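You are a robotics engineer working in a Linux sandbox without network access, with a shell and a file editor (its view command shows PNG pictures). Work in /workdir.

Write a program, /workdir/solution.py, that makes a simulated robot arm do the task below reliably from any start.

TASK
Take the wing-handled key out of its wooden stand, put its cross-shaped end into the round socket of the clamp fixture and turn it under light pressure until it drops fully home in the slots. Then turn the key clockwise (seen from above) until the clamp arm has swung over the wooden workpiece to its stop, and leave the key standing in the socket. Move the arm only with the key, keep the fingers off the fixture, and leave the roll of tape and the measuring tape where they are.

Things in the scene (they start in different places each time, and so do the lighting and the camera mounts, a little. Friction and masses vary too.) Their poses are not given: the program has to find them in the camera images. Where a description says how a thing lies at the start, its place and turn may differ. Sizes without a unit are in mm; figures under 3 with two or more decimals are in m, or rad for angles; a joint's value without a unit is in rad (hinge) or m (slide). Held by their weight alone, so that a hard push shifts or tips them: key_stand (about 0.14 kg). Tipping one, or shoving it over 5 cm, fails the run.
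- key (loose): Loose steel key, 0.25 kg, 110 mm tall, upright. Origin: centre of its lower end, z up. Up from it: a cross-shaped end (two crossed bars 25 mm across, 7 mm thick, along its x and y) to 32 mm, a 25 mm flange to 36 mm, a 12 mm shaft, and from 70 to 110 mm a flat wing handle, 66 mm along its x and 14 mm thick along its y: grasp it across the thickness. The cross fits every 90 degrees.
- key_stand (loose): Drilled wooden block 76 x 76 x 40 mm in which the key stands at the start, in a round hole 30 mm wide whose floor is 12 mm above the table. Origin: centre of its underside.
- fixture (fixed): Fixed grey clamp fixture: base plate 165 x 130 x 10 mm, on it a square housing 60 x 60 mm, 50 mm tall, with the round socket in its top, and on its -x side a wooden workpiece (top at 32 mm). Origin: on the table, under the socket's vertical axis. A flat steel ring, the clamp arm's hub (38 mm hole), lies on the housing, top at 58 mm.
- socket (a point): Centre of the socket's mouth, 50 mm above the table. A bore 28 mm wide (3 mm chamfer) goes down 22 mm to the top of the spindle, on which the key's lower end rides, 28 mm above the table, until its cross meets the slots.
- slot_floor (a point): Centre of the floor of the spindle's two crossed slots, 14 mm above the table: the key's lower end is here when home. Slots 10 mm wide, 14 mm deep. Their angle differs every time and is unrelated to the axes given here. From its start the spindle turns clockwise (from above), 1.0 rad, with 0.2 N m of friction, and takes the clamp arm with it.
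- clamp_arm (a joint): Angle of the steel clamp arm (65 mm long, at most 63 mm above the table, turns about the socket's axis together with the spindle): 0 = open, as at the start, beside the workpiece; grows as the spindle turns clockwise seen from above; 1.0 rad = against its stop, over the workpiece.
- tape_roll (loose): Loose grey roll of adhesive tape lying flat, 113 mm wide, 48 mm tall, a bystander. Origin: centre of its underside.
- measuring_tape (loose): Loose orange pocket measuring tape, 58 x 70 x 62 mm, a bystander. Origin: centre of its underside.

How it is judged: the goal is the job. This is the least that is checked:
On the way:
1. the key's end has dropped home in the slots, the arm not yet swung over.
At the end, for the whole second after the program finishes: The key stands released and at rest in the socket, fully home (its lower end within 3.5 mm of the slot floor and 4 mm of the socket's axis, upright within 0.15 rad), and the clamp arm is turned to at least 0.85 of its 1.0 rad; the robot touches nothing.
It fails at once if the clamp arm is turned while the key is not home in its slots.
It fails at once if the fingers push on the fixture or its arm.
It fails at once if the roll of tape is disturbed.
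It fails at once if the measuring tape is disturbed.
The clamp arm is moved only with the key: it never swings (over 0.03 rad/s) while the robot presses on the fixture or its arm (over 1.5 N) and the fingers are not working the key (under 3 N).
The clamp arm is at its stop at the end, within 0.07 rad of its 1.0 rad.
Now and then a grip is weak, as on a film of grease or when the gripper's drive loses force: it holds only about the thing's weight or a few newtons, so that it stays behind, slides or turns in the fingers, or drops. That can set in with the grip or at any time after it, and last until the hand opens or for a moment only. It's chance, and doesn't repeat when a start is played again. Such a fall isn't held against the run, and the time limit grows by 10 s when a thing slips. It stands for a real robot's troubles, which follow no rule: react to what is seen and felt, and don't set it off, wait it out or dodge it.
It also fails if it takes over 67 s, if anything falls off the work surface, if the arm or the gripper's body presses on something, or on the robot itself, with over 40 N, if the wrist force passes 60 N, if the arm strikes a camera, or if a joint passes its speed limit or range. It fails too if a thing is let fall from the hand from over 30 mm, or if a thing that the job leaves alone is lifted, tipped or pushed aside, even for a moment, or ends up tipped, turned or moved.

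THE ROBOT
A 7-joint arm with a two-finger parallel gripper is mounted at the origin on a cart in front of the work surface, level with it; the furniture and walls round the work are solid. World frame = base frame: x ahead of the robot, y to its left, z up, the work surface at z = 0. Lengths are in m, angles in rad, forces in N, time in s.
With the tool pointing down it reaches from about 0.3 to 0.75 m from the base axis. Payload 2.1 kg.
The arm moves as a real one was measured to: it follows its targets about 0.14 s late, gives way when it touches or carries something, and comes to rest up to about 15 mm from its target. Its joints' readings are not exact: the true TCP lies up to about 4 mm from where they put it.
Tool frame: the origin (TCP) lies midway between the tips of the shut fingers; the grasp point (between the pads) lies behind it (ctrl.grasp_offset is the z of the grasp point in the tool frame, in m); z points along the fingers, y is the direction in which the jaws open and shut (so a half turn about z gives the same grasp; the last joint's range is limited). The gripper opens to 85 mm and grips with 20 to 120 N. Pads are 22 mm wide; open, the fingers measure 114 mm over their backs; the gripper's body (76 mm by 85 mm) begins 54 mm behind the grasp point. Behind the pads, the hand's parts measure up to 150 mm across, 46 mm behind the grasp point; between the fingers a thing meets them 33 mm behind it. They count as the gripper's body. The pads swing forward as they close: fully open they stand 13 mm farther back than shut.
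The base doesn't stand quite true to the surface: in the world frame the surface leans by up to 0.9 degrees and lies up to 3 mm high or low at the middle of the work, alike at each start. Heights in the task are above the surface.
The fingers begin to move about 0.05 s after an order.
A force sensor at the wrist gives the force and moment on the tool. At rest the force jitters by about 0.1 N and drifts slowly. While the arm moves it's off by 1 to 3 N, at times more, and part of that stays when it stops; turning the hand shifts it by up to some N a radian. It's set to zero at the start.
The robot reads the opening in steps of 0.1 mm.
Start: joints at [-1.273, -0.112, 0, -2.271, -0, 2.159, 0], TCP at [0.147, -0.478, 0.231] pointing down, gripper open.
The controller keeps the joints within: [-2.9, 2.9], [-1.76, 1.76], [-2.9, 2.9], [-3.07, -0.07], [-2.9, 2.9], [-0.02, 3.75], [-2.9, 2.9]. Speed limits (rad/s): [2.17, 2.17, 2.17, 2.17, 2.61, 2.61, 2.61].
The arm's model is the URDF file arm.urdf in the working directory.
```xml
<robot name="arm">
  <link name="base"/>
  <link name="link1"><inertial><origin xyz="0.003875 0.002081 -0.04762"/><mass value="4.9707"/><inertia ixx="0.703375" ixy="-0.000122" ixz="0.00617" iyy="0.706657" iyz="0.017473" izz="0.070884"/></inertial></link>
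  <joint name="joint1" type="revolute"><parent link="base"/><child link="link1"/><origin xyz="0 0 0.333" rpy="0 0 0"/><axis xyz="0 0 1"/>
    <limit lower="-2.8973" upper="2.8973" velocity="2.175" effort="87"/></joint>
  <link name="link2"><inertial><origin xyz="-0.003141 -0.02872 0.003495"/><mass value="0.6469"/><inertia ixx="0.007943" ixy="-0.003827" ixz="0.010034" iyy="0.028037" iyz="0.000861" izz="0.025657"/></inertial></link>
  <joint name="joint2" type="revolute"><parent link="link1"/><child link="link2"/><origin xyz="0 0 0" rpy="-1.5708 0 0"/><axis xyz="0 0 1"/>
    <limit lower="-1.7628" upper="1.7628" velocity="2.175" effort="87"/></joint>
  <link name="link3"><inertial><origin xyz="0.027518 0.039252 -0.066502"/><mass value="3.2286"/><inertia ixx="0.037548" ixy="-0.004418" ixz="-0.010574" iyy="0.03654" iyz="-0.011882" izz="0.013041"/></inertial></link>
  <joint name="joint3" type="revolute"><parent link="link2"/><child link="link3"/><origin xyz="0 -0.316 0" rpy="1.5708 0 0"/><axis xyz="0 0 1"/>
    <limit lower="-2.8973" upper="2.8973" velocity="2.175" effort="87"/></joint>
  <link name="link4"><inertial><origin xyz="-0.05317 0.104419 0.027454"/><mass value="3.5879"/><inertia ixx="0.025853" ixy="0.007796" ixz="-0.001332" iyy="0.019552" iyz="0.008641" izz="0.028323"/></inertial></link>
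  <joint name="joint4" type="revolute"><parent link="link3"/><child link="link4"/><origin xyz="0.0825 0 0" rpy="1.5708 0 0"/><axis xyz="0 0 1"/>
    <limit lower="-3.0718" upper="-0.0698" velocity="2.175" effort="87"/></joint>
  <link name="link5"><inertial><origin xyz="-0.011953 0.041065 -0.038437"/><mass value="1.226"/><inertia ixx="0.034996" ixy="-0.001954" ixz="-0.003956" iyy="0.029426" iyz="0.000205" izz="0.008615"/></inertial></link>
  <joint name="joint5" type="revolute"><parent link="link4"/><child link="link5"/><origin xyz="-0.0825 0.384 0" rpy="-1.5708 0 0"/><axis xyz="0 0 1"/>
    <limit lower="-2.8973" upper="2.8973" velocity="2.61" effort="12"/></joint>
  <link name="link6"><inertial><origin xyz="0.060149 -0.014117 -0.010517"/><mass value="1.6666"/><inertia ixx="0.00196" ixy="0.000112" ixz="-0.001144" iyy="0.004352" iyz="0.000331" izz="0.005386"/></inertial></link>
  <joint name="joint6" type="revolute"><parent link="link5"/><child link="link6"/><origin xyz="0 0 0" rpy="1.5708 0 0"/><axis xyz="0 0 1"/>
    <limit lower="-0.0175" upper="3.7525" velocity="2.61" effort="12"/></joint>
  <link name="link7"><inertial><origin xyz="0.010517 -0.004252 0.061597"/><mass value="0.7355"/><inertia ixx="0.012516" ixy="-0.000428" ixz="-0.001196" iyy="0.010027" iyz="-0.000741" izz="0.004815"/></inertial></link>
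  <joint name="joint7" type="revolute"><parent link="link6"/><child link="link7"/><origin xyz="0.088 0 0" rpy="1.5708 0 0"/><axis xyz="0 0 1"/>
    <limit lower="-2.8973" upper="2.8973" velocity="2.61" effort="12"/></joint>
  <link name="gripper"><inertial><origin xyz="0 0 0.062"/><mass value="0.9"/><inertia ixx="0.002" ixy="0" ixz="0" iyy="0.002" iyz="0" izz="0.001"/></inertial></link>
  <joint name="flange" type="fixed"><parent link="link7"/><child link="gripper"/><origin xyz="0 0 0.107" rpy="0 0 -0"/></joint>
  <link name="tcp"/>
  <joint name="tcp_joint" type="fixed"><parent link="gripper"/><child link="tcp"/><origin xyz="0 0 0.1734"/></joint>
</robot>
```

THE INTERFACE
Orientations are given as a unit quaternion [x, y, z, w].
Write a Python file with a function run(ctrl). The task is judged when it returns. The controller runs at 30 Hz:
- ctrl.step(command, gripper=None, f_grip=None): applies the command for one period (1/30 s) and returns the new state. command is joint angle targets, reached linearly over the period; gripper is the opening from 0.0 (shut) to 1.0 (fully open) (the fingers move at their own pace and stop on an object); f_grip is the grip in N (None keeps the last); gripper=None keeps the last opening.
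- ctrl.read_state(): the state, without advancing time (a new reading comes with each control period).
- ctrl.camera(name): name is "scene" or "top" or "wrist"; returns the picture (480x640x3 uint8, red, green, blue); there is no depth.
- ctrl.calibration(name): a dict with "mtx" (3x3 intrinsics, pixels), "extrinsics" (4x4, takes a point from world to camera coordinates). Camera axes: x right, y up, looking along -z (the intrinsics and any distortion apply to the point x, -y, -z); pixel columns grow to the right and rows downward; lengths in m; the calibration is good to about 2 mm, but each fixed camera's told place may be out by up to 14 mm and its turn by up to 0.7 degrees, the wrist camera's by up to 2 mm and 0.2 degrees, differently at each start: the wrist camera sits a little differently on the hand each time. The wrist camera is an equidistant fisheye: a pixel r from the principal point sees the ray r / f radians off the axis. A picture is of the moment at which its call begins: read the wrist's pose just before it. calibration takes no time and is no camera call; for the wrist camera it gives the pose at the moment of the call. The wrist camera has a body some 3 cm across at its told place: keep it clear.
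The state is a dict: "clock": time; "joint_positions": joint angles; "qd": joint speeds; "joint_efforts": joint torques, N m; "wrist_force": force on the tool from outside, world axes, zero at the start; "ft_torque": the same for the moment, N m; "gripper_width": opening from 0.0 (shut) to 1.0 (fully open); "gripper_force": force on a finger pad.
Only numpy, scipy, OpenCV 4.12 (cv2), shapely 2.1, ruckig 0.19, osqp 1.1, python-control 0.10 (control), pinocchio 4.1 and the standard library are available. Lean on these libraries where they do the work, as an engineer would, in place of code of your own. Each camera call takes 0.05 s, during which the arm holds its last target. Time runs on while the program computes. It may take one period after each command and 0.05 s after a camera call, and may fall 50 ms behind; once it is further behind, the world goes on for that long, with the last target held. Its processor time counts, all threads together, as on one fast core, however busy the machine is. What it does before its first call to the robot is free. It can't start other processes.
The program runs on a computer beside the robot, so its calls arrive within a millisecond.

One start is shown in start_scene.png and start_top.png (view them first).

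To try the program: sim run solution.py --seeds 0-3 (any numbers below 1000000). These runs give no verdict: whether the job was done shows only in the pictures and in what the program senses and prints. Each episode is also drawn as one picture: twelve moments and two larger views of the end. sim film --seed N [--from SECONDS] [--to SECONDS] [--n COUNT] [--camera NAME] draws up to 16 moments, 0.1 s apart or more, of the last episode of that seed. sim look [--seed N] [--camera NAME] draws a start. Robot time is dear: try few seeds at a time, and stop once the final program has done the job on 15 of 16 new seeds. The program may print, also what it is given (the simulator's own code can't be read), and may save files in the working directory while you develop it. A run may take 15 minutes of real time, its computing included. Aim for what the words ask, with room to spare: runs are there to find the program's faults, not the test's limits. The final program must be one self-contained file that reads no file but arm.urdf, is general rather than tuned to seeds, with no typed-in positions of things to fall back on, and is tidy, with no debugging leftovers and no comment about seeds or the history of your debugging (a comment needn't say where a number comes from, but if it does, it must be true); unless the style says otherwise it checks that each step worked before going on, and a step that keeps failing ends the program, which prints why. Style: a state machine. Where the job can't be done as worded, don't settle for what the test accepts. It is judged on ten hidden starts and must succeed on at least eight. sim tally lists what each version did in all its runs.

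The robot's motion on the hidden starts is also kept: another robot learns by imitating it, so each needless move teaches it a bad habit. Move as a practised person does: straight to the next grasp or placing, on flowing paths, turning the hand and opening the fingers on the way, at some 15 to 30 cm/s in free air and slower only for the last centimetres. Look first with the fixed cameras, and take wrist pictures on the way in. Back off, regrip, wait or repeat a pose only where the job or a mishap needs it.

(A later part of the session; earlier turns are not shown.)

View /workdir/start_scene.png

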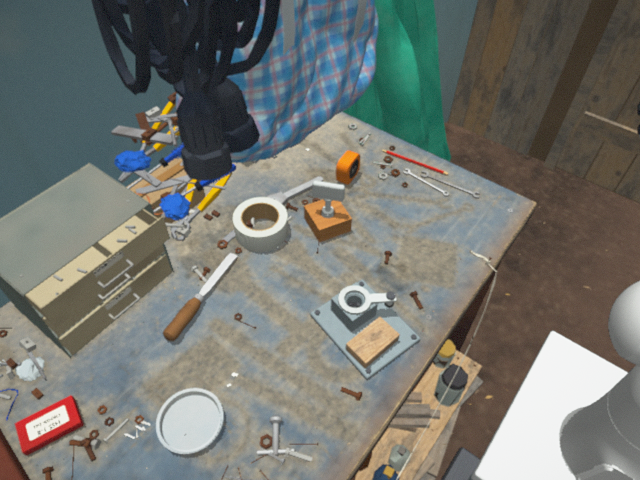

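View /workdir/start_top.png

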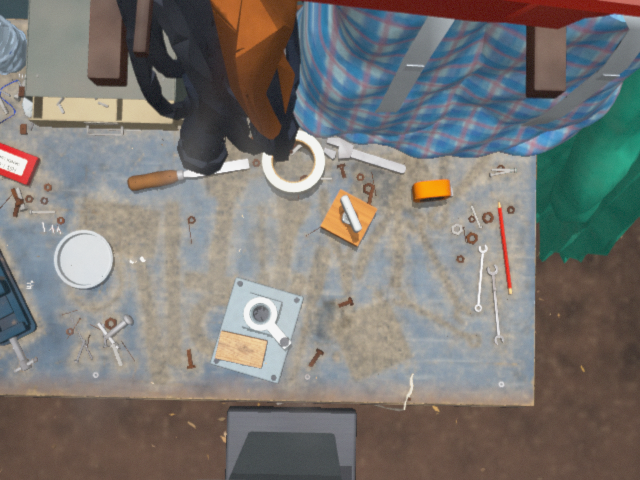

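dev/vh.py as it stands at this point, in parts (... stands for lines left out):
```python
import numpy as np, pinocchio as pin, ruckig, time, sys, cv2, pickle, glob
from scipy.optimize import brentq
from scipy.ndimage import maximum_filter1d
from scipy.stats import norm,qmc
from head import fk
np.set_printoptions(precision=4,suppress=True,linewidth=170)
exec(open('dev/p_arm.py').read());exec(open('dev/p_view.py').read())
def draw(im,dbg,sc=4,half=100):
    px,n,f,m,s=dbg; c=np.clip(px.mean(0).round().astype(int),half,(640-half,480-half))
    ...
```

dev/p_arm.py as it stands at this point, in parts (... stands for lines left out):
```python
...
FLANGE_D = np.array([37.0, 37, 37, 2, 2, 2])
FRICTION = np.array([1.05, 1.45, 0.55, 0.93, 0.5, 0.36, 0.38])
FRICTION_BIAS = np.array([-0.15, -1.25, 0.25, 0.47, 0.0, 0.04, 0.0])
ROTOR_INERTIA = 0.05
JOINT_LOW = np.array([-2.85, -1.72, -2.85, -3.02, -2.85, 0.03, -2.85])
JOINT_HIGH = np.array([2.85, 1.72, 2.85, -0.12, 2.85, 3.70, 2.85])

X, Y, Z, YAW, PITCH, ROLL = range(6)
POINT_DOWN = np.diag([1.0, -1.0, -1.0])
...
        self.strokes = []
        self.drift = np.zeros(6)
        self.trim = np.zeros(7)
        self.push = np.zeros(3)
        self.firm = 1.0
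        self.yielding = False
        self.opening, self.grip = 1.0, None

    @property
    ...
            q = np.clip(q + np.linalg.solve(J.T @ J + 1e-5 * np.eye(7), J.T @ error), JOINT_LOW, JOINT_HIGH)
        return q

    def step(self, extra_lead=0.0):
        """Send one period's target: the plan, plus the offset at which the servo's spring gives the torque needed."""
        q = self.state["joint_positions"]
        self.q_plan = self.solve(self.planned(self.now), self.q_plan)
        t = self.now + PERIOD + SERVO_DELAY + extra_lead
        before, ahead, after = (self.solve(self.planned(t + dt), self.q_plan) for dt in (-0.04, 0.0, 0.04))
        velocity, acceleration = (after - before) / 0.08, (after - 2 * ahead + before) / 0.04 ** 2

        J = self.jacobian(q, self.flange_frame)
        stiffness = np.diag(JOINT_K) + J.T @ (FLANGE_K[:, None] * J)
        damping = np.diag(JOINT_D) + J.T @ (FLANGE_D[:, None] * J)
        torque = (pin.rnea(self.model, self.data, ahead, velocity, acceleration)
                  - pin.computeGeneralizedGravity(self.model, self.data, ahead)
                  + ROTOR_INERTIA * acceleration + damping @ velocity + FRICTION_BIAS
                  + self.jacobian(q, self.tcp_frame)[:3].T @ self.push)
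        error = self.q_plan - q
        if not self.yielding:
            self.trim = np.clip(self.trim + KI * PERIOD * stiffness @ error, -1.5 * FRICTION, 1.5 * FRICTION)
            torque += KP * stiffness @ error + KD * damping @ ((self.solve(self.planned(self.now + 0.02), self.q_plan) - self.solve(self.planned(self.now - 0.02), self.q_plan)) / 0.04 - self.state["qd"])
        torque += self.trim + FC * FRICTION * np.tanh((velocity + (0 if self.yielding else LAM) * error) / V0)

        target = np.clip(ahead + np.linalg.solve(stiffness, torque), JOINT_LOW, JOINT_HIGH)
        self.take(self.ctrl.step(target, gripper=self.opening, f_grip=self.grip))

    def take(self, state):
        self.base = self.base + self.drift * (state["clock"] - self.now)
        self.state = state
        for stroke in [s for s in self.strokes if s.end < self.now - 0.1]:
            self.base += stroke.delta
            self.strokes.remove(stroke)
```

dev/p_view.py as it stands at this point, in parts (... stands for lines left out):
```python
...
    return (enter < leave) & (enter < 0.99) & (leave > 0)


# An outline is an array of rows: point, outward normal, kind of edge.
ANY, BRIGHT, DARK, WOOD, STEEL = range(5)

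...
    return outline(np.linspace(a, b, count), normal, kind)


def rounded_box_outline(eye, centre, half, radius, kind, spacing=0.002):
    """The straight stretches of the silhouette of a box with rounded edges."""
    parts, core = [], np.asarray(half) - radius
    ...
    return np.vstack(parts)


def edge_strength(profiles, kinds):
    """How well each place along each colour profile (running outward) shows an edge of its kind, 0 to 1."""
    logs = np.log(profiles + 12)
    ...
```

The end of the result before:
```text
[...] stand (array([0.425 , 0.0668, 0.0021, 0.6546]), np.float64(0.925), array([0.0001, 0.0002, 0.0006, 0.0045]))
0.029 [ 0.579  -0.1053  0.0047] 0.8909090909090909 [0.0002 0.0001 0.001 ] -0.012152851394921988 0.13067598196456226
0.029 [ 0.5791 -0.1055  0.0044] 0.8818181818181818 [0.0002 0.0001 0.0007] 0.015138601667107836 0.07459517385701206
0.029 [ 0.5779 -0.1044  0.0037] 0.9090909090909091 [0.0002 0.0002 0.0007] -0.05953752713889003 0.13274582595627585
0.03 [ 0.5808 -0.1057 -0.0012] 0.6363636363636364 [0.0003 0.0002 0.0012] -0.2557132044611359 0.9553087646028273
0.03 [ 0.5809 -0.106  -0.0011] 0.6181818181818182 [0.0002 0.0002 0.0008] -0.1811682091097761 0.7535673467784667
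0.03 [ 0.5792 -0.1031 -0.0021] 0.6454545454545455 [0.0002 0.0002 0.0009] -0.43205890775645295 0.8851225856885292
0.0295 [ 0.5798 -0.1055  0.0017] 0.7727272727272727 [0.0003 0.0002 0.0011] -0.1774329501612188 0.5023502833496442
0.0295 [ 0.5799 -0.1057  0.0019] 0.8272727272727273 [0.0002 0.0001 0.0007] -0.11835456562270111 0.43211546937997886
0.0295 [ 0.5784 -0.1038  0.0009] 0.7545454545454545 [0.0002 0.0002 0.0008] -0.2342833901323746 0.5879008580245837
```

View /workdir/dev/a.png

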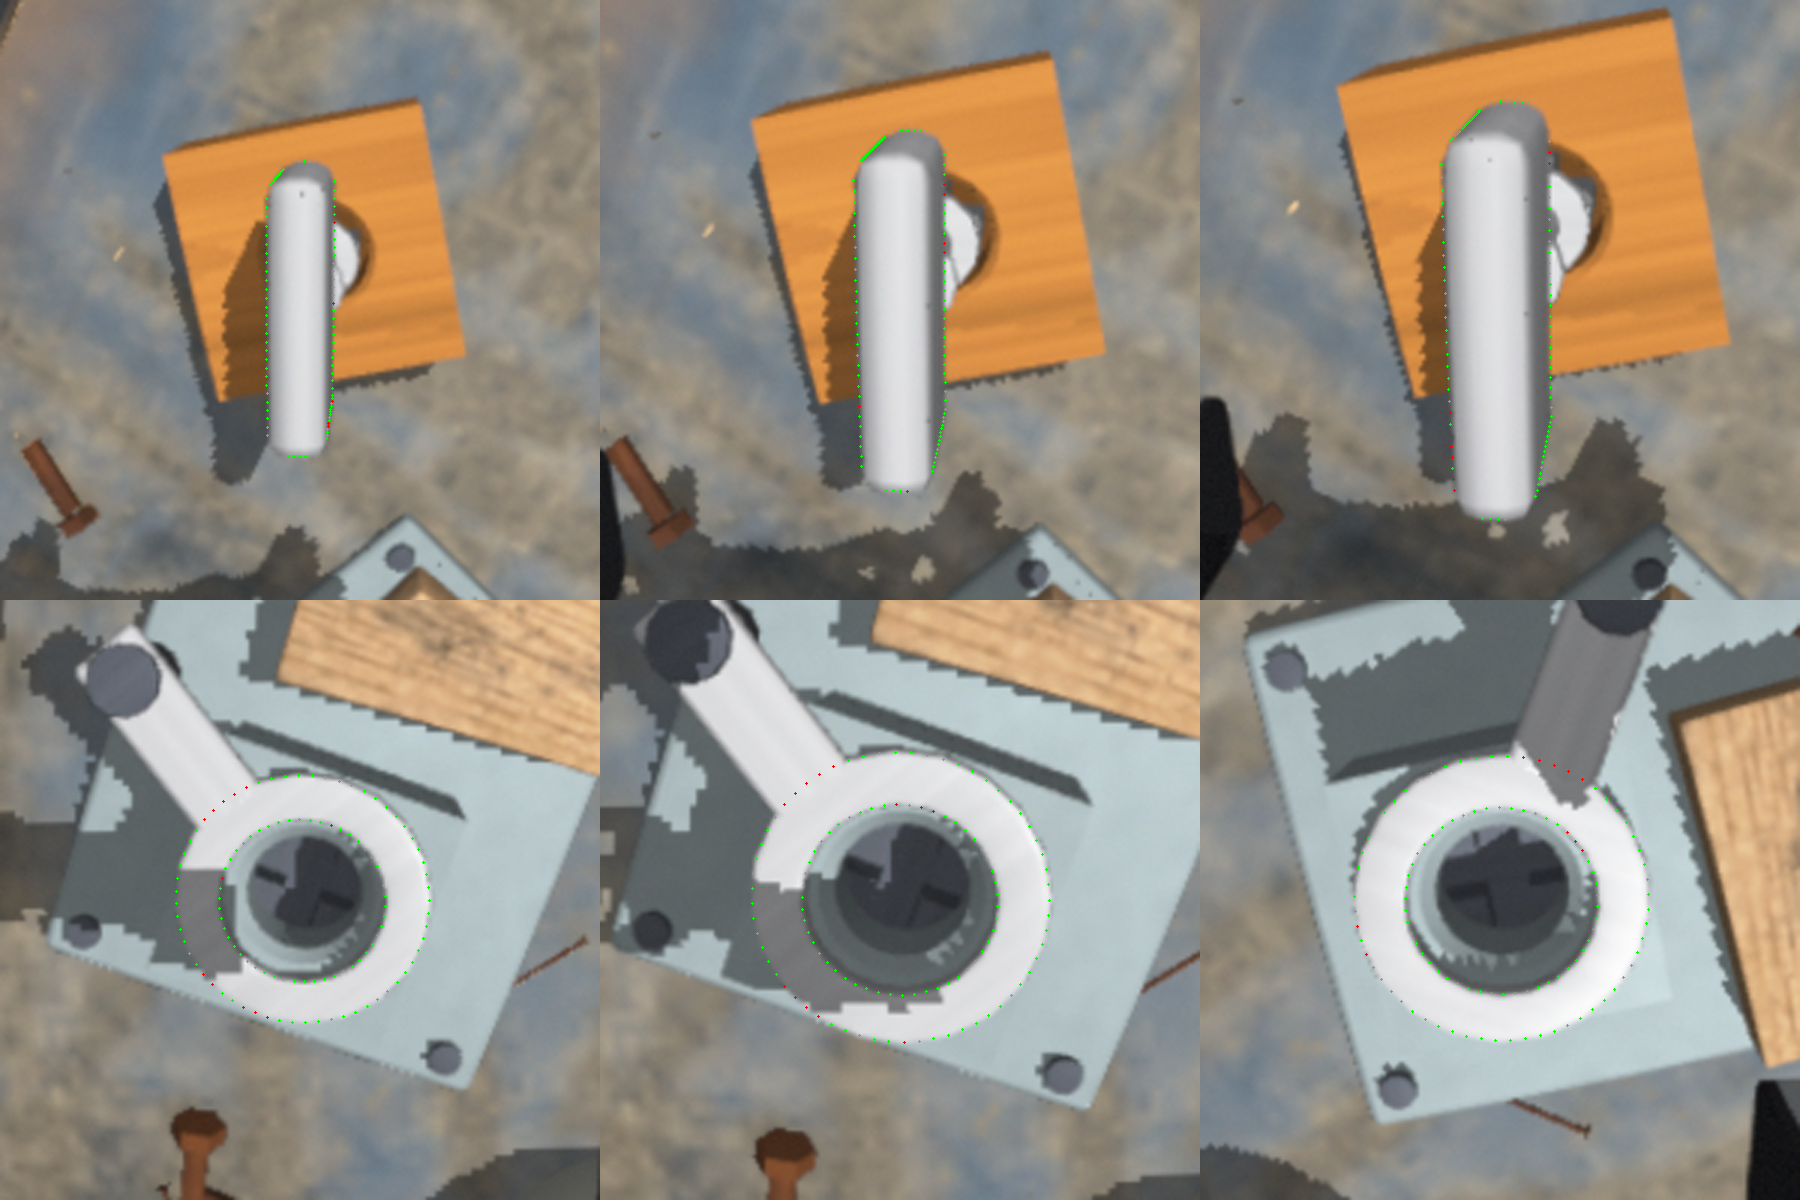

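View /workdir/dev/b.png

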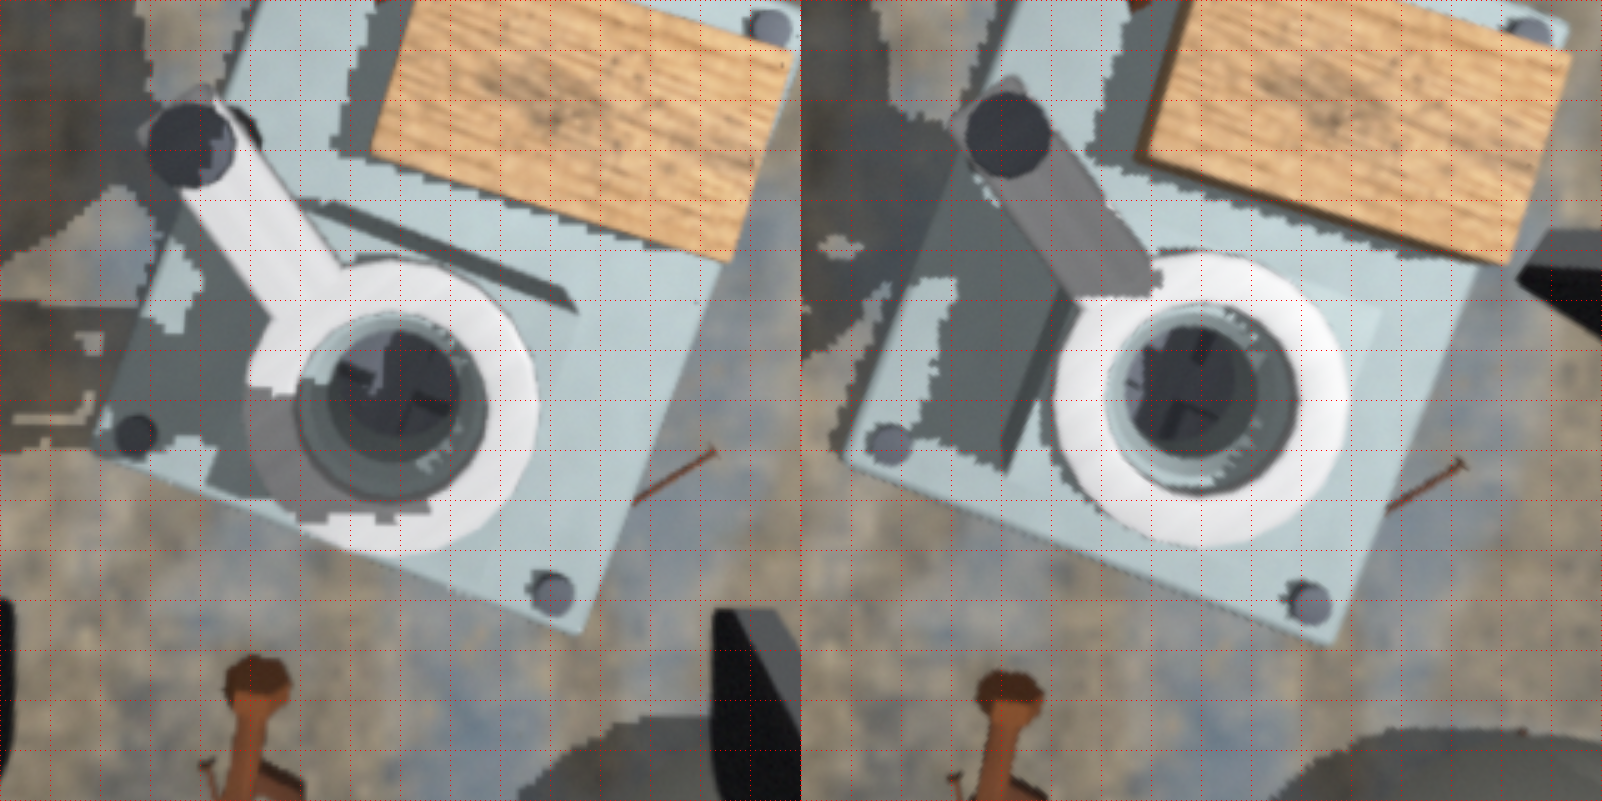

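```bash
cd /workdir; cat > dev/p_head.py <<'E'
"""Take the key from its stand, seat it in the clamp's socket and turn the clamp arm to its stop."""

import cv2
import numpy as np
import pinocchio as pin
import ruckig
from scipy.optimize import brentq
from scipy.stats import norm, qmc

E
python3 - <<'E'
s=open('dev/p_arm.py').read()
a=s.index('    def step(self, extra_lead'); b=s.index('    def take(self')
s=s[:a]+'''    def step(self, extra_lead=0.0):
        """Send one period's target: the plan, plus the offset at which the servo's spring gives the torque needed."""
        q = self.state["joint_positions"]
        if self.yielding:
            gap = self.planned(self.now)[:3] - self.position()
            self.base[:3] -= gap - np.clip(gap, -LEASH, LEASH)
        self.q_plan = self.solve(self.planned(self.now), self.q_plan)
        lead = PERIOD + SERVO_DELAY + extra_lead
        before, ahead, after = (self.solve(self.planned(self.now + lead + dt), self.q_plan) for dt in (-0.04, 0.0, 0.04))
        velocity, acceleration = (after - before) / 0.08, (after - 2 * ahead + before) / 0.04 ** 2

        J = self.jacobian(q, self.flange_frame)
        stiffness = np.diag(JOINT_K) + J.T @ (FLANGE_K[:, None] * J)
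        damping = np.diag(JOINT_D) + J.T @ (FLANGE_D[:, None] * J)
        error = self.q_plan - q
        if not self.yielding:
            self.trim = np.clip(self.trim + 3.0 * PERIOD * stiffness @ error, -FRICTION, FRICTION)
        torque = (pin.rnea(self.model, self.data, ahead, velocity, acceleration)
                  - pin.computeGeneralizedGravity(self.model, self.data, ahead)
                  + ROTOR_INERTIA * acceleration + damping @ velocity
                  + FRICTION_BIAS + 0.85 * FRICTION * np.tanh((velocity + 6.0 * error) / 0.01)
                  + self.jacobian(q, self.tcp_frame)[Z] * self.lift + self.trim)
        gain = 0.0 if self.yielding else 1.0
        torque += gain * (1.5 * stiffness @ error + 0.5 * damping @ (velocity - lead * acceleration - self.state["qd"]))
        target = np.clip(ahead + np.linalg.solve(stiffness, torque), JOINT_LOW, JOINT_HIGH)
        self.take(self.ctrl.step(target, gripper=self.opening / FULL_OPENING, f_grip=self.grip))

'''+s[b:]
s=s.replace('''        self.push = np.zeros(3)
        self.firm = 1.0
''','''        self.lift = 0.0
''').replace("self.opening, self.grip = 1.0, None","self.opening, self.grip = FULL_OPENING, None")
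s=s.replace("ROTOR_INERTIA = 0.05\n","ROTOR_INERTIA = 0.05\nLEASH = 0.001\nFULL_OPENING = 0.085\n")
s+='''
    def picture(self):
        """A wrist picture taken in motion: the target runs a little ahead, as it is held during the call."""
        self.step(extra_lead=0.025)
        hand, calibration = self.hand(), self.ctrl.calibration("wrist")
        view = View(self.ctrl.camera("wrist"), calibration, hand)
        view.width = self.width()
        self.take(self.ctrl.read_state())
        return view

    def width(self):
        return self.state["gripper_width"] * FULL_OPENING

    def run_until(self, t):
        while self.now < t:
            self.step()


'''
open('dev/p_arm.py','w').write(s)

s=open('dev/p_view.py').read()
a=s.index('def edge_strength')
s=s[:a]+'''def edge_strength(inside, outside, kinds):
    """How well pairs of log colours show an edge of the given kind (0 or more)."""
    red, green, blue = np.moveaxis(outside - inside, -1, 0)
    rise, warming = (red + green + blue) / 3, red - blue
    return np.maximum(np.where(kinds == STEEL, 0.5 * np.abs(rise) + np.abs(warming),
                               np.where(kinds == BRIGHT, -rise, rise)), 0)


def saturate(strength):
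    return strength / (strength + 0.12)


SCATTER = norm.ppf(qmc.Halton(6, scramble=False).random(1201)[1:])


def fit_outline(view, shape, place, guess, spread, hidden):
    """Fit the parameters of place(parameters) -> 4x4, under the prior guess +- spread, so that
    shape(eye) lies on the picture's edges. Returns the parameters, the share of the visible
    outline that found an edge, and the parameters' standard errors."""
    guess, spread = np.array(guess, float), np.array(spread, float)
    values, scatter = guess.copy(), SCATTER[:, :len(guess)]

    def colours(pixels):
        return np.log(view.sample(pixels) + 12)

    for tolerance in (None, 2.0, 1.2, 0.8):
        T = place(values)
        rows = shape(transform(np.linalg.inv(T), view.eye))
        points = transform(T, rows[:, :3])
        pixels = view.project(points)
        seen = np.all((pixels > 4) & (pixels < (635, 475)), 1) & ~hidden(points)
        if seen.sum() < 20:
            return guess, 0.0, spread
        rows, points, pixels = rows[seen], points[seen], pixels[seen]
        normals = view.project(points + 1e-4 * rows[:, 3:6] @ T[:3, :3].T) - pixels
        tangents = view.project(points + 1e-4 * rows[:, 6:9] @ T[:3, :3].T) - pixels
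        across = tangents[:, ::-1] * (1, -1)
        normals = across * np.sign((across * normals).sum(1, keepdims=True)) / np.linalg.norm(across, axis=1, keepdims=True)
        flow = np.stack([view.project(transform(place(values + 0.01 * step), rows[:, :3])) - pixels
                         for step in np.diag(spread)], -1) * 100
        kinds = rows[:, 9]

        if tolerance is None:
            few = slice(None, None, max(len(rows) // 45, 1))
            trials = 1.2 * scatter
            for gap, keep, scale in ((3.0, 12, 0.3), (2.0, 6, 0.1), (1.0, 1, 0.0)):
                moved = pixels[few] + np.tensordot(trials, flow[few], (1, 2))
                strength = edge_strength(colours(moved - gap * normals[few]), colours(moved + gap * normals[few]), kinds[few])
                best = trials[np.argsort(0.005 * (trials ** 2).sum(1) - saturate(strength).mean(1))[:keep]]
                trials = np.vstack([best, (best[:, None] + scale * scatter[:50]).reshape(-1, len(guess))])
            values = values + best[0] * spread
            continue

        offsets, index = np.arange(-5, 6), np.arange(len(rows))
        profiles = colours(pixels[:, None] + np.arange(-6, 7)[:, None] * normals[:, None])
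        strength = edge_strength(profiles[:, :-2], profiles[:, 2:], kinds[:, None])
        ridge = (strength >= np.roll(strength, 1, 1)) & (strength >= np.roll(strength, -1, 1))
        peak = np.clip((ridge * saturate(strength) * np.exp(-0.5 * (offsets / (1.5 * tolerance)) ** 2)).argmax(1), 1, 9)
        left, top, right = (strength[index, peak + k] for k in (-1, 0, 1))
        found = offsets[peak] + np.clip(0.5 * (right - left) / np.maximum(2 * top - left - right, 1e-6), -1, 1)
        shifts, move = np.einsum("ij,ijk->ik", normals, flow), np.zeros(len(guess))
        for _ in range(4):
            misses = found - shifts @ move
            weights = saturate(top) / (1 + (misses / tolerance) ** 2) ** 2
            information = shifts.T @ (weights[:, None] * shifts) + np.eye(len(guess))
            move = np.linalg.solve(information, shifts.T @ (weights * found) - (values - guess) / spread)
        values = values + move * spread
    support = np.mean((np.abs(misses) < 1.0) & (saturate(top) > 0.3))
    global DBG; DBG=(pixels,normals,found,misses,saturate(top))  #DEV
    return values, support, spread * np.sqrt(np.diag(np.linalg.inv(information)))


'''
a=s.index('# An outline is');b=s.index('def rounded_box')
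s=s[:a]+'''# An outline is an array of rows: point, outward normal, tangent, kind of edge.
# BRIGHT and DARK say how the inside compares with the outside; STEEL is grey against anything.
BRIGHT, DARK, STEEL = range(3)


def circle(centre, radius, count, kind, gap=0.0):
    """A level circle, leaving out the angles within `gap` of the x axis."""
    angles = gap + (np.arange(count) + 0.5) / count * 2 * (np.pi - gap)
    normals = np.c_[np.cos(angles), np.sin(angles), np.zeros(count)]
    return np.c_[centre + radius * normals, normals, np.cross(UP, normals), np.full(count, kind)]


def segment(a, b, normal, count, kind):
    tangent = np.subtract(b, a) / np.linalg.norm(np.subtract(b, a))
    return np.c_[np.linspace(a, b, count), np.tile(np.r_[normal, tangent, kind], (count, 1))]


'''+s[b:]
open('dev/p_view.py','w').write(s)
E
cat > dev/p_things.py <<'E'
# ------------------------------------------------------------------ the things

HANDLE_CENTRE = np.array([0.0, 0.0, 0.090])
HANDLE_HALF = np.array([0.033, 0.007, 0.020])
KEY_WEIGHT = 2.45
STAND_FLOOR, STAND_TOP = 0.012, 0.040
SLOT_FLOOR, SPINDLE_TOP, HUB_TOP = 0.014, 0.028, 0.058
WORK_CENTRE, WORK_HALF = np.array([0.52, 0.0, 0.0]), np.array([0.27, 0.42])

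# The hub ring and the clamp arm with its dark knob, the arm along x.
CLAMP_OUTLINE = np.vstack([
    circle(HUB_TOP * UP, 0.029, 56, BRIGHT, gap=0.4),
    circle(HUB_TOP * UP, 0.019, 48, DARK),
    circle(np.array([0.065, 0.0, 0.063]), 0.0085, 20, DARK),
    *[segment((0.031, 0.0088 * side, HUB_TOP), (0.055, 0.0088 * side, HUB_TOP), (0, side, 0), 8, BRIGHT) for side in (-1, 1)]])


def key_outline(eye):
    handle = rounded_box_outline(eye, HANDLE_CENTRE, HANDLE_HALF, 0.006, STEEL)
    flange = circle(0.036 * UP, 0.0125, 32, STEEL)
    return np.vstack([handle, flange[~behind_key(flange[:, :3], eye, np.eye(4))]])


def behind_key(points, eye, key):
    half = HANDLE_HALF + 0.0005
    return (behind_box(points, eye, key, HANDLE_CENTRE - half, HANDLE_CENTRE + half)
            | behind_box(points, eye, key, (-0.006, -0.006, 0.037), (0.006, 0.006, 0.07)))


def behind_hand(points, view):
    """Which points the fingers and the gripper's body hide in a wrist picture."""
    inner = view.width / 2
    hidden = behind_box(points, view.eye, view.hand, (-0.020, -0.08, -0.12), (0.04, 0.08, -0.085))
    for side in (-1, 1):
        for half_x, (near, far), (back, front) in ((0.0125, (-0.001, 0.012), (-0.05, 0.001)),
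                                                   (0.020, (0.004, 0.045), (-0.09, -0.035))):
            ys = sorted((side * (inner + near), side * (inner + far)))
            hidden |= behind_box(points, view.eye, view.hand, (-half_x, ys[0], back), (half_x, ys[1], front))
    return hidden


def ring_mean(picture, inner, outer, cell):
    n = int(outer / cell) + 1
    r = np.hypot(*np.mgrid[-n:n + 1, -n:n + 1]) * cell
    kernel = ((r >= inner) & (r <= outer)).astype(np.float32)
    return cv2.filter2D(picture, -1, kernel / kernel.sum())


def best_cell(score, grid):
    cell = np.unravel_index(score.argmax(), score.shape)
    return grid[cell], score[cell]


def spot_clamp(view):
    """Rough (x, y, z, the arm's heading) of the clamp: an even bright ring round a dark hole, and a score."""
    cell = 0.002
    colours, grid = view.plan(WORK_CENTRE + HUB_TOP * UP, WORK_HALF, cell)
    white, lit = np.log(colours.min(-1) + 10), np.log(colours.max(-1) + 10)
    ring = ring_mean(white, 0.020, 0.026, cell)
    uneven = np.sqrt(np.maximum(ring_mean(white ** 2, 0.020, 0.026, cell) - ring ** 2, 0))
    centre, score = best_cell(1.5 * ring - 2 * uneven - ring_mean(lit, 0, 0.012, cell)
                              - 0.5 * ring_mean(white, 0.031, 0.037, cell), grid)
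    headings = np.radians(np.arange(0, 360, 2))
    rays = np.c_[np.cos(headings), np.sin(headings), np.zeros_like(headings)]

    def along(radii, height):
        points = centre + height * UP + np.array(radii)[:, None, None] * rays
        return np.log(view.sample(view.project(points)).min(-1) + 10).mean(0)

    arm = gaussian_filter1d(2 * along((0.034, 0.040, 0.046, 0.052), 0.0) - along((0.062, 0.065, 0.068), 0.005), 2, mode="wrap")
    return np.r_[centre[:2], 0.0, headings[arm.argmax()]], score


def spot_stand(view, centre, half):
    """Rough centre of the stand's top: an orange patch of its size with grey in the middle, and a score."""
    cell = 0.002
    colours, grid = view.plan(centre + STAND_TOP * UP, half, cell)
    orange = np.clip(((colours[..., 0] - colours[..., 2]) / (colours[..., 0] + 10) - 0.3) / 0.15, 0, 1)
    return best_cell(ring_mean(orange, 0.018, 0.038, cell) - ring_mean(orange, 0.054, 0.062, cell)
                     - 0.5 * ring_mean(orange, 0, 0.012, cell), grid)


def spot_heading(view, foot):
    """Rough heading of the handle, a pale bar, of a key that stands at `foot`."""
    cell = 0.0015
    colours, _ = view.plan(foot + 0.105 * UP, 0.051, cell)
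    x, y = np.mgrid[-28:29, -28:29] * cell
    headings, scores = np.radians(np.arange(0, 180, 4)), []
    for heading in headings:
        c, s = np.cos(heading), np.sin(heading)
        u, v = np.abs(c * x + s * y), np.abs(c * y - s * x)
        bar, rim = (u < 0.032) & (v < 0.006), (u < 0.040) & (v < 0.014) & ((u > 0.034) | (v > 0.008))
        kernel = (bar / bar.sum() - rim / rim.sum()).astype(np.float32)
        scores.append(cv2.matchTemplate(colours.min(-1), kernel, cv2.TM_CCORR).max())
    return headings[np.argmax(scores)]


def upright(values):
    """4x4 matrix of an upright thing at (x, y, z, heading)."""
    return pose_matrix(np.r_[values, 0.0, 0.0])


def in_hand(values):
    """The key's pose in the tool frame, from its handle's centre (x, y, z) and its swing between the pads."""
    T = np.eye(4)
    T[:3, :3] = POINT_DOWN @ pin.rpy.rpyToMatrix(0.0, values[3], 0.0)
    T[:3, 3] = values[:3] - T[:3, :3] @ HANDLE_CENTRE
    return T


E
sed -i 's/^from scipy.optimize/from scipy.ndimage import gaussian_filter1d\nfrom scipy.optimize/' dev/p_head.py
cat > dev/p_job.py <<'E'
def run(ctrl):
    arm=Arm(ctrl)
    top=View(ctrl.camera("top"),ctrl.calibration("top"))
    clamp,_=spot_clamp(top); stand,_=spot_stand(top,WORK_CENTRE,WORK_HALF)
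    foot=np.r_[stand[:2],STAND_FLOOR]; hd=spot_heading(top,foot)
    az=np.arctan2(foot[1],foot[0]); key=np.r_[foot,az+wrap(hd-az,np.pi)]
    arm.take(ctrl.read_state())
    s=arm.add_to([X,Y,Z,YAW],[*key[:2],0.175,key[3]]); arm.opening=0.05
    arm.run_until(s.end-0.5)
    v=arm.picture(); p,sc=spot_stand(v,key[:3]*[1,1,0],0.095); key[:2]=p[:2]
    key,su,er=fit_outline(v,key_outline,upright,key,[.004,.004,.003,.05],lambda p:behind_hand(p,v)); print(p,sc,key,su,er)
    arm.add_to([X,Y,YAW],key[[0,1,3]],duration=0.5)
    d=arm.add_to([Z],[key[2]+0.0713],speed=0.15)
    arm.run_until(arm.now+0.4)
    v=arm.picture()
    key,su,er=fit_outline(v,key_outline,upright,key,[.002,.002,.003,.03],lambda p:behind_hand(p,v)); print(key,su,er)
    arm.add_to([X,Y,Z,YAW],key+[0,0,0.0713,0],duration=0.4,ramp=.3)
    clamp[:2]+=key[:2]-foot[:2]; clamp[2]=key[2]-STAND_FLOOR
    arm.run_until(arm.finish_time()-0.15)
    arm.opening=0;arm.grip=80
    arm.run_until(arm.now+0.6)
    held=np.r_[transform(np.linalg.inv(arm.hand())@upright(key),HANDLE_CENTRE),0]; print('held',held,arm.width())
    def look():
        nonlocal held
        v=arm.picture()
        held,su,er=fit_outline(v,key_outline,lambda h:v.hand@in_hand(h),held,[.002,.001,.003,.02],lambda p:behind_hand(p,v)); print('%.2f held'%arm.now,held,su,er)
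        return v
    look()
    held0=held.copy();held0[3]=0
    arm.steer_point(in_hand(held0)[:3,3]); arm.lift=KEY_WEIGHT
    u=arm.add_to([Z],[0.095],speed=0.2)
    s=arm.add_to([X,Y],clamp[:2],start=u.time_of(0.5))
    arm.add_to([YAW],[np.arctan2(clamp[1],clamp[0])-0.4],start=s.start,duration=s.duration-0.3)
    while arm.now<s.end-1.0:
        arm.run_until(arm.now+0.3);look()
    arm.run_until(s.end-0.5)
    for k in range(3):
        v=look()
        clamp,su,er=fit_outline(v,lambda e:CLAMP_OUTLINE,upright,clamp,[.005,.005,.003,.06],lambda p:behind_hand(p,v)|behind_key(p,v.eye,v.hand@in_hand(held)));print('clamp',clamp,su,er)
        arm.add_to([X,Y],clamp[:2],duration=0.35,ramp=.3)
        if k==1: arm.add_to([Z],[clamp[2]+0.06],speed=.12)
        if k<2: arm.run_until(arm.now+0.3)
    f0=arm.state['wrist_force'][2]
    while True:
        arm.drift[2]=max(arm.drift[2]-0.005,-0.035);arm.step()
        z=arm.position()[2]-clamp[2]
        if z>0.055: f0+=0.2*(arm.state['wrist_force'][2]-f0)
        if z<0.042: arm.yielding=True
        if arm.state['wrist_force'][2]-f0>4 or z<0.012: break
    print('contact',arm.now,z,arm.position()-clamp[:3]); arm.yielding=True
    arm.drift[2]=-0.02
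    arm.run_until(arm.now+0.1)
    z0=arm.position()[2]; y0=arm.yaw()
    while arm.position()[2]>z0-0.001 and arm.yaw()-y0<1.8 and z>0.02:
        arm.drift[3]=min(arm.drift[3]+0.1,0.5);arm.step()
    arm.drift[3]=0; arm.base[3]=arm.yaw(); print('drop',arm.now,arm.yaw()-y0)
    arm.run_until(arm.now+1.0); print(arm.position()[2]-z0); look()
    if arm.position()[2]-clamp[2]<0.019:
        y0=arm.yaw(); t0=arm.state['ft_torque'][2]
        while y0-arm.yaw()<1.5 and abs(arm.state['ft_torque'][2]-t0)<0.6:
            arm.drift[3]=max(arm.drift[3]-0.1,-0.7 if y0-arm.yaw()<0.9 else -0.3);arm.step()
        print('stop',arm.now,y0-arm.yaw())
    arm.drift[:]=0; arm.base[3]=arm.yaw();arm.lift=0
    arm.run_until(arm.now+0.1);look();arm.opening=0.045
    arm.run_until(arm.now+0.3);arm.yielding=False
    u=arm.add([0,0,0.07,0,0,0],speed=.2);arm.run_until(u.end);v=arm.picture()
    print(fit_outline(v,key_outline,upright,np.r_[clamp[:3]+SLOT_FLOOR*UP,arm.yaw()],[.002,.002,.005,.06],lambda p:behind_hand(p,v)))
E
cat > dev/p_log.py <<'E'

_run=run
class _Spy:
    def __init__(s,c): s.c=c;s.log=[];s.pics=[];s.grasp_offset=c.grasp_offset;s.fits=[]
    def step(s,q,gripper=None,f_grip=None):
        st=s.c.step(q,gripper=gripper,f_grip=f_grip); a=_ARM[0]
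        s.log.append((np.array(q),st,gripper,a.planned(st['clock']),a.point.copy(),a.lift));return st
    def read_state(s): return s.c.read_state()
    def calibration(s,n): return s.c.calibration(n)
    def camera(s,n):
        st=s.c.read_state();c=s.c.calibration(n);im=s.c.camera(n);s.pics.append((n,im,c,st));return im
_ARM=[];_ai=Arm.__init__
def _init(self,c): _ai(self,c);_ARM.append(self)
Arm.__init__=_init
def run(ctrl):
    import pickle,time,hashlib
    np.set_printoptions(precision=4,suppress=True,linewidth=200)
    spy=_Spy(ctrl)
    global fit_outline
    _f=fit_outline
    def fit_outline(view,shape,place,guess,spread,hidden):
        global DBG
        DBG=None;t=time.process_time();r=_f(view,shape,place,guess,spread,hidden)
        spy.fits.append((len(spy.pics)-1,getattr(shape,'__name__',''),np.array(guess),np.array(spread),r,DBG,time.process_time()-t));return r
    try: _run(spy)
    finally:
        n='/workdir/data/run_%d.pkl'%(time.time_ns()//1000000%10**9); print(n)
        pickle.dump(dict(log=spy.log,pics=spy.pics,fits=spy.fits),open(n,'wb'))
E
cat > dev/build.sh <<'E'
cd /workdir; cat dev/p_head.py dev/p_arm.py dev/p_view.py dev/p_things.py dev/p_job.py > dev/lib.py
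cat dev/lib.py dev/p_log.py > dev/logged.py
grep -v '#DEV' dev/lib.py > solution.py
E
cat > dev/show.py <<'E'
import sys,glob,pickle,os
from lib import *
from head import fk
import matplotlib; matplotlib.use('Agg'); import matplotlib.pyplot as plt
def load(k): return pickle.load(open(k if isinstance(k,str) else sorted(glob.glob('data/run_*.pkl'),key=os.path.getmtime)[k],'rb'))
def draw(im,dbg,sc=2,half=120,txt=''):
    px,n,f,m,s=dbg; c=np.clip(px.mean(0).round().astype(int),half,(640-half,480-half))
    o=c-half; a=cv2.resize(im[o[1]:o[1]+2*half,o[0]:o[0]+2*half],None,fx=sc,fy=sc,interpolation=cv2.INTER_CUBIC)
    for p,mm,ss in zip(px,m,s):
        cv2.circle(a,tuple(((p-o+.5)*sc-.5).round().astype(int)),1,(0,255,0) if abs(mm)<1 and ss>.3 else (255,0,0),-1)
    cv2.putText(a,txt,(4,16),0,.5,(255,255,0),1)
    return a[...,::-1]
def sheet(T,n,name):
    T=T+[T[0]*0]*(-len(T)%n); cv2.imwrite(name,np.vstack([np.hstack(T[i:i+n]) for i in range(0,len(T),n)]))
if __name__=='__main__':
    k=sys.argv[1]; d=load(int(k) if len(k)<5 else 'data/run_%s.pkl'%k); L=d['log']
    t0,t1=(float(sys.argv[2]),float(sys.argv[3])) if len(sys.argv)>2 else (0,99)
    sheet([draw(d['pics'][f[0]][1],f[5],1.6,txt='%.2f %s %.2f %dms'%(d['pics'][f[0]][3]['clock'],f[1],f[4][1],f[6]*1e3)) for f in d['fits'] if f[5] and t0<d['pics'][f[0]][3]['clock']<t1][:25],5,'dev/a.png')
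    L=[l for l in L if t0<l[1]['clock']<t1]
    t=np.array([l[1]['clock'] for l in L]);H=[fk(l[1]['joint_positions']) for l in L]
    P=np.array([transform(h,l[4]) for h,l in zip(H,L)]);R=np.array([l[3] for l in L]);tcp=np.array([h[:3,3] for h in H])
    yaw=np.array([np.arctan2(h[1,0],h[0,0]) for h in H])
    f,a=plt.subplots(4,2,figsize=(18,12));a=a.ravel()
    a[0].plot(t,1e3*(P-R[:,:3]));a[0].plot(t,100*wrap(yaw-R[:,3]));a[0].set_title('err mm, crad');a[0].set_ylim(-6,6)
    a[1].plot(t,P[:,2]);a[1].set_title('z')
    a[2].plot(t,[l[1]['wrist_force'] for l in L]);a[3].plot(t,[l[1]['ft_torque'] for l in L])
    a[4].plot(t,[[l[1]['gripper_width']*85,l[1]['gripper_force']] for l in L]);a[5].plot(t,yaw)
    a[6].plot(t[1:],np.linalg.norm(np.diff(tcp,axis=0),axis=1)/np.diff(t));a[6].set_title('speed');a[7].plot(t,[np.degrees(h[:2,2]) for h in H]);a[7].set_title('tilt')
    for x in a:x.grid()
    plt.tight_layout();plt.savefig('dev/b.png')
E
sh dev/build.sh; sim run dev/logged.py --seeds 2; python3 dev/show.py -1
```

View /workdir/dev/a.png

View /workdir/dev/b.png

```text
seed 2: ran (14.44 s, 0.09 s of it while the program computed)
  peaks (forces smoothed over 0.04 s; joint_speed as a share of its limit): {'wrist_N': 10.41, 'joint_speed': 0.6}
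  printed:
    [0.426 0.07  0.04 ] 0.78469414 [ 0.426   0.0685  0.0136 -1.1277] 0.8 [0.0002 0.0001 0.0013 0.0064]
    [ 0.4252  0.0672  0.0133 -1.1216] 0.92 [0.0001 0.0003 0.001  0.0047]
    held [ 0.0004  0.0006 -0.0182  0.    ] 0.01303665105386417
    4.29 held [ 0.0013 -0.0003 -0.0178  0.0007] 0.8717948717948718 [0.0004 0.0002 0.0016 0.0116]
    4.67 held [ 0.0013 -0.0003 -0.0178 -0.0001] 0.8717948717948718 [0.0004 0.0002 0.0015 0.0121]
    5.06 held [ 0.0015 -0.0003 -0.017  -0.0042] 0.9487179487179487 [0.0004 0.0002 0.0016 0.0118]
    5.44 held [ 0.0017 -0.0002 -0.0155 -0.0106] 0.9487179487179487 [0.0004 0.0002 0.0016 0.0109]
    5.79 held [ 0.0018 -0.0002 -0.0155 -0.0116] 0.925 [0.0004 0.0002 0.0017 0.0108]
    clamp [ 0.5809 -0.108   0.0011  3.7662] 0.8636363636363636 [0.0012 0.0019 0.0028 0.0321]
    6.17 held [ 0.0017 -0.0002 -0.0151 -0.015 ] 0.725 [0.0005 0.0002 0.0017 0.0112]
    clamp [ 0.5799 -0.1065  0.0017  3.7779] 0.8737864077669902 [0.0002 0.0002 0.0009 0.0051]
    6.56 held [ 0.0017 -0.0002 -0.0151 -0.0171] 0.8461538461538461 [0.0005 0.0002 0.0016 0.011 ]
    clamp [ 0.5798 -0.1065  0.0015  3.7765] 0.88 [0.0002 0.0002 0.0009 0.005 ]
    contact 7.5583 0.02872021735982071 [ 0.0001 -0.0006  0.0287]
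    drop 8.1583 0.21304016385777735
    -0.013696243289778254
    9.24 held [ 0.0013 -0.0003 -0.0152 -0.0139] 0.775 [0.0005 0.0002 0.0016 0.0111]
    stop 11.575 1.1771992898358712
    11.76 held [ 0.0018  0.0001 -0.0143 -0.0179] 1.0 [0.0004 0.0002 0.0016 0.0105]
    (array([ 0.5782, -0.1081,  0.0168, -1.4992]), np.float64(0.8627450980392157), array([0.0001, 0.0004, 0.0011, 0.0054]))
    /workdir/data/run_215354390.pkl
seed 2 drawn, picture: /workdir/pics/film_28_2.png
1 run
```

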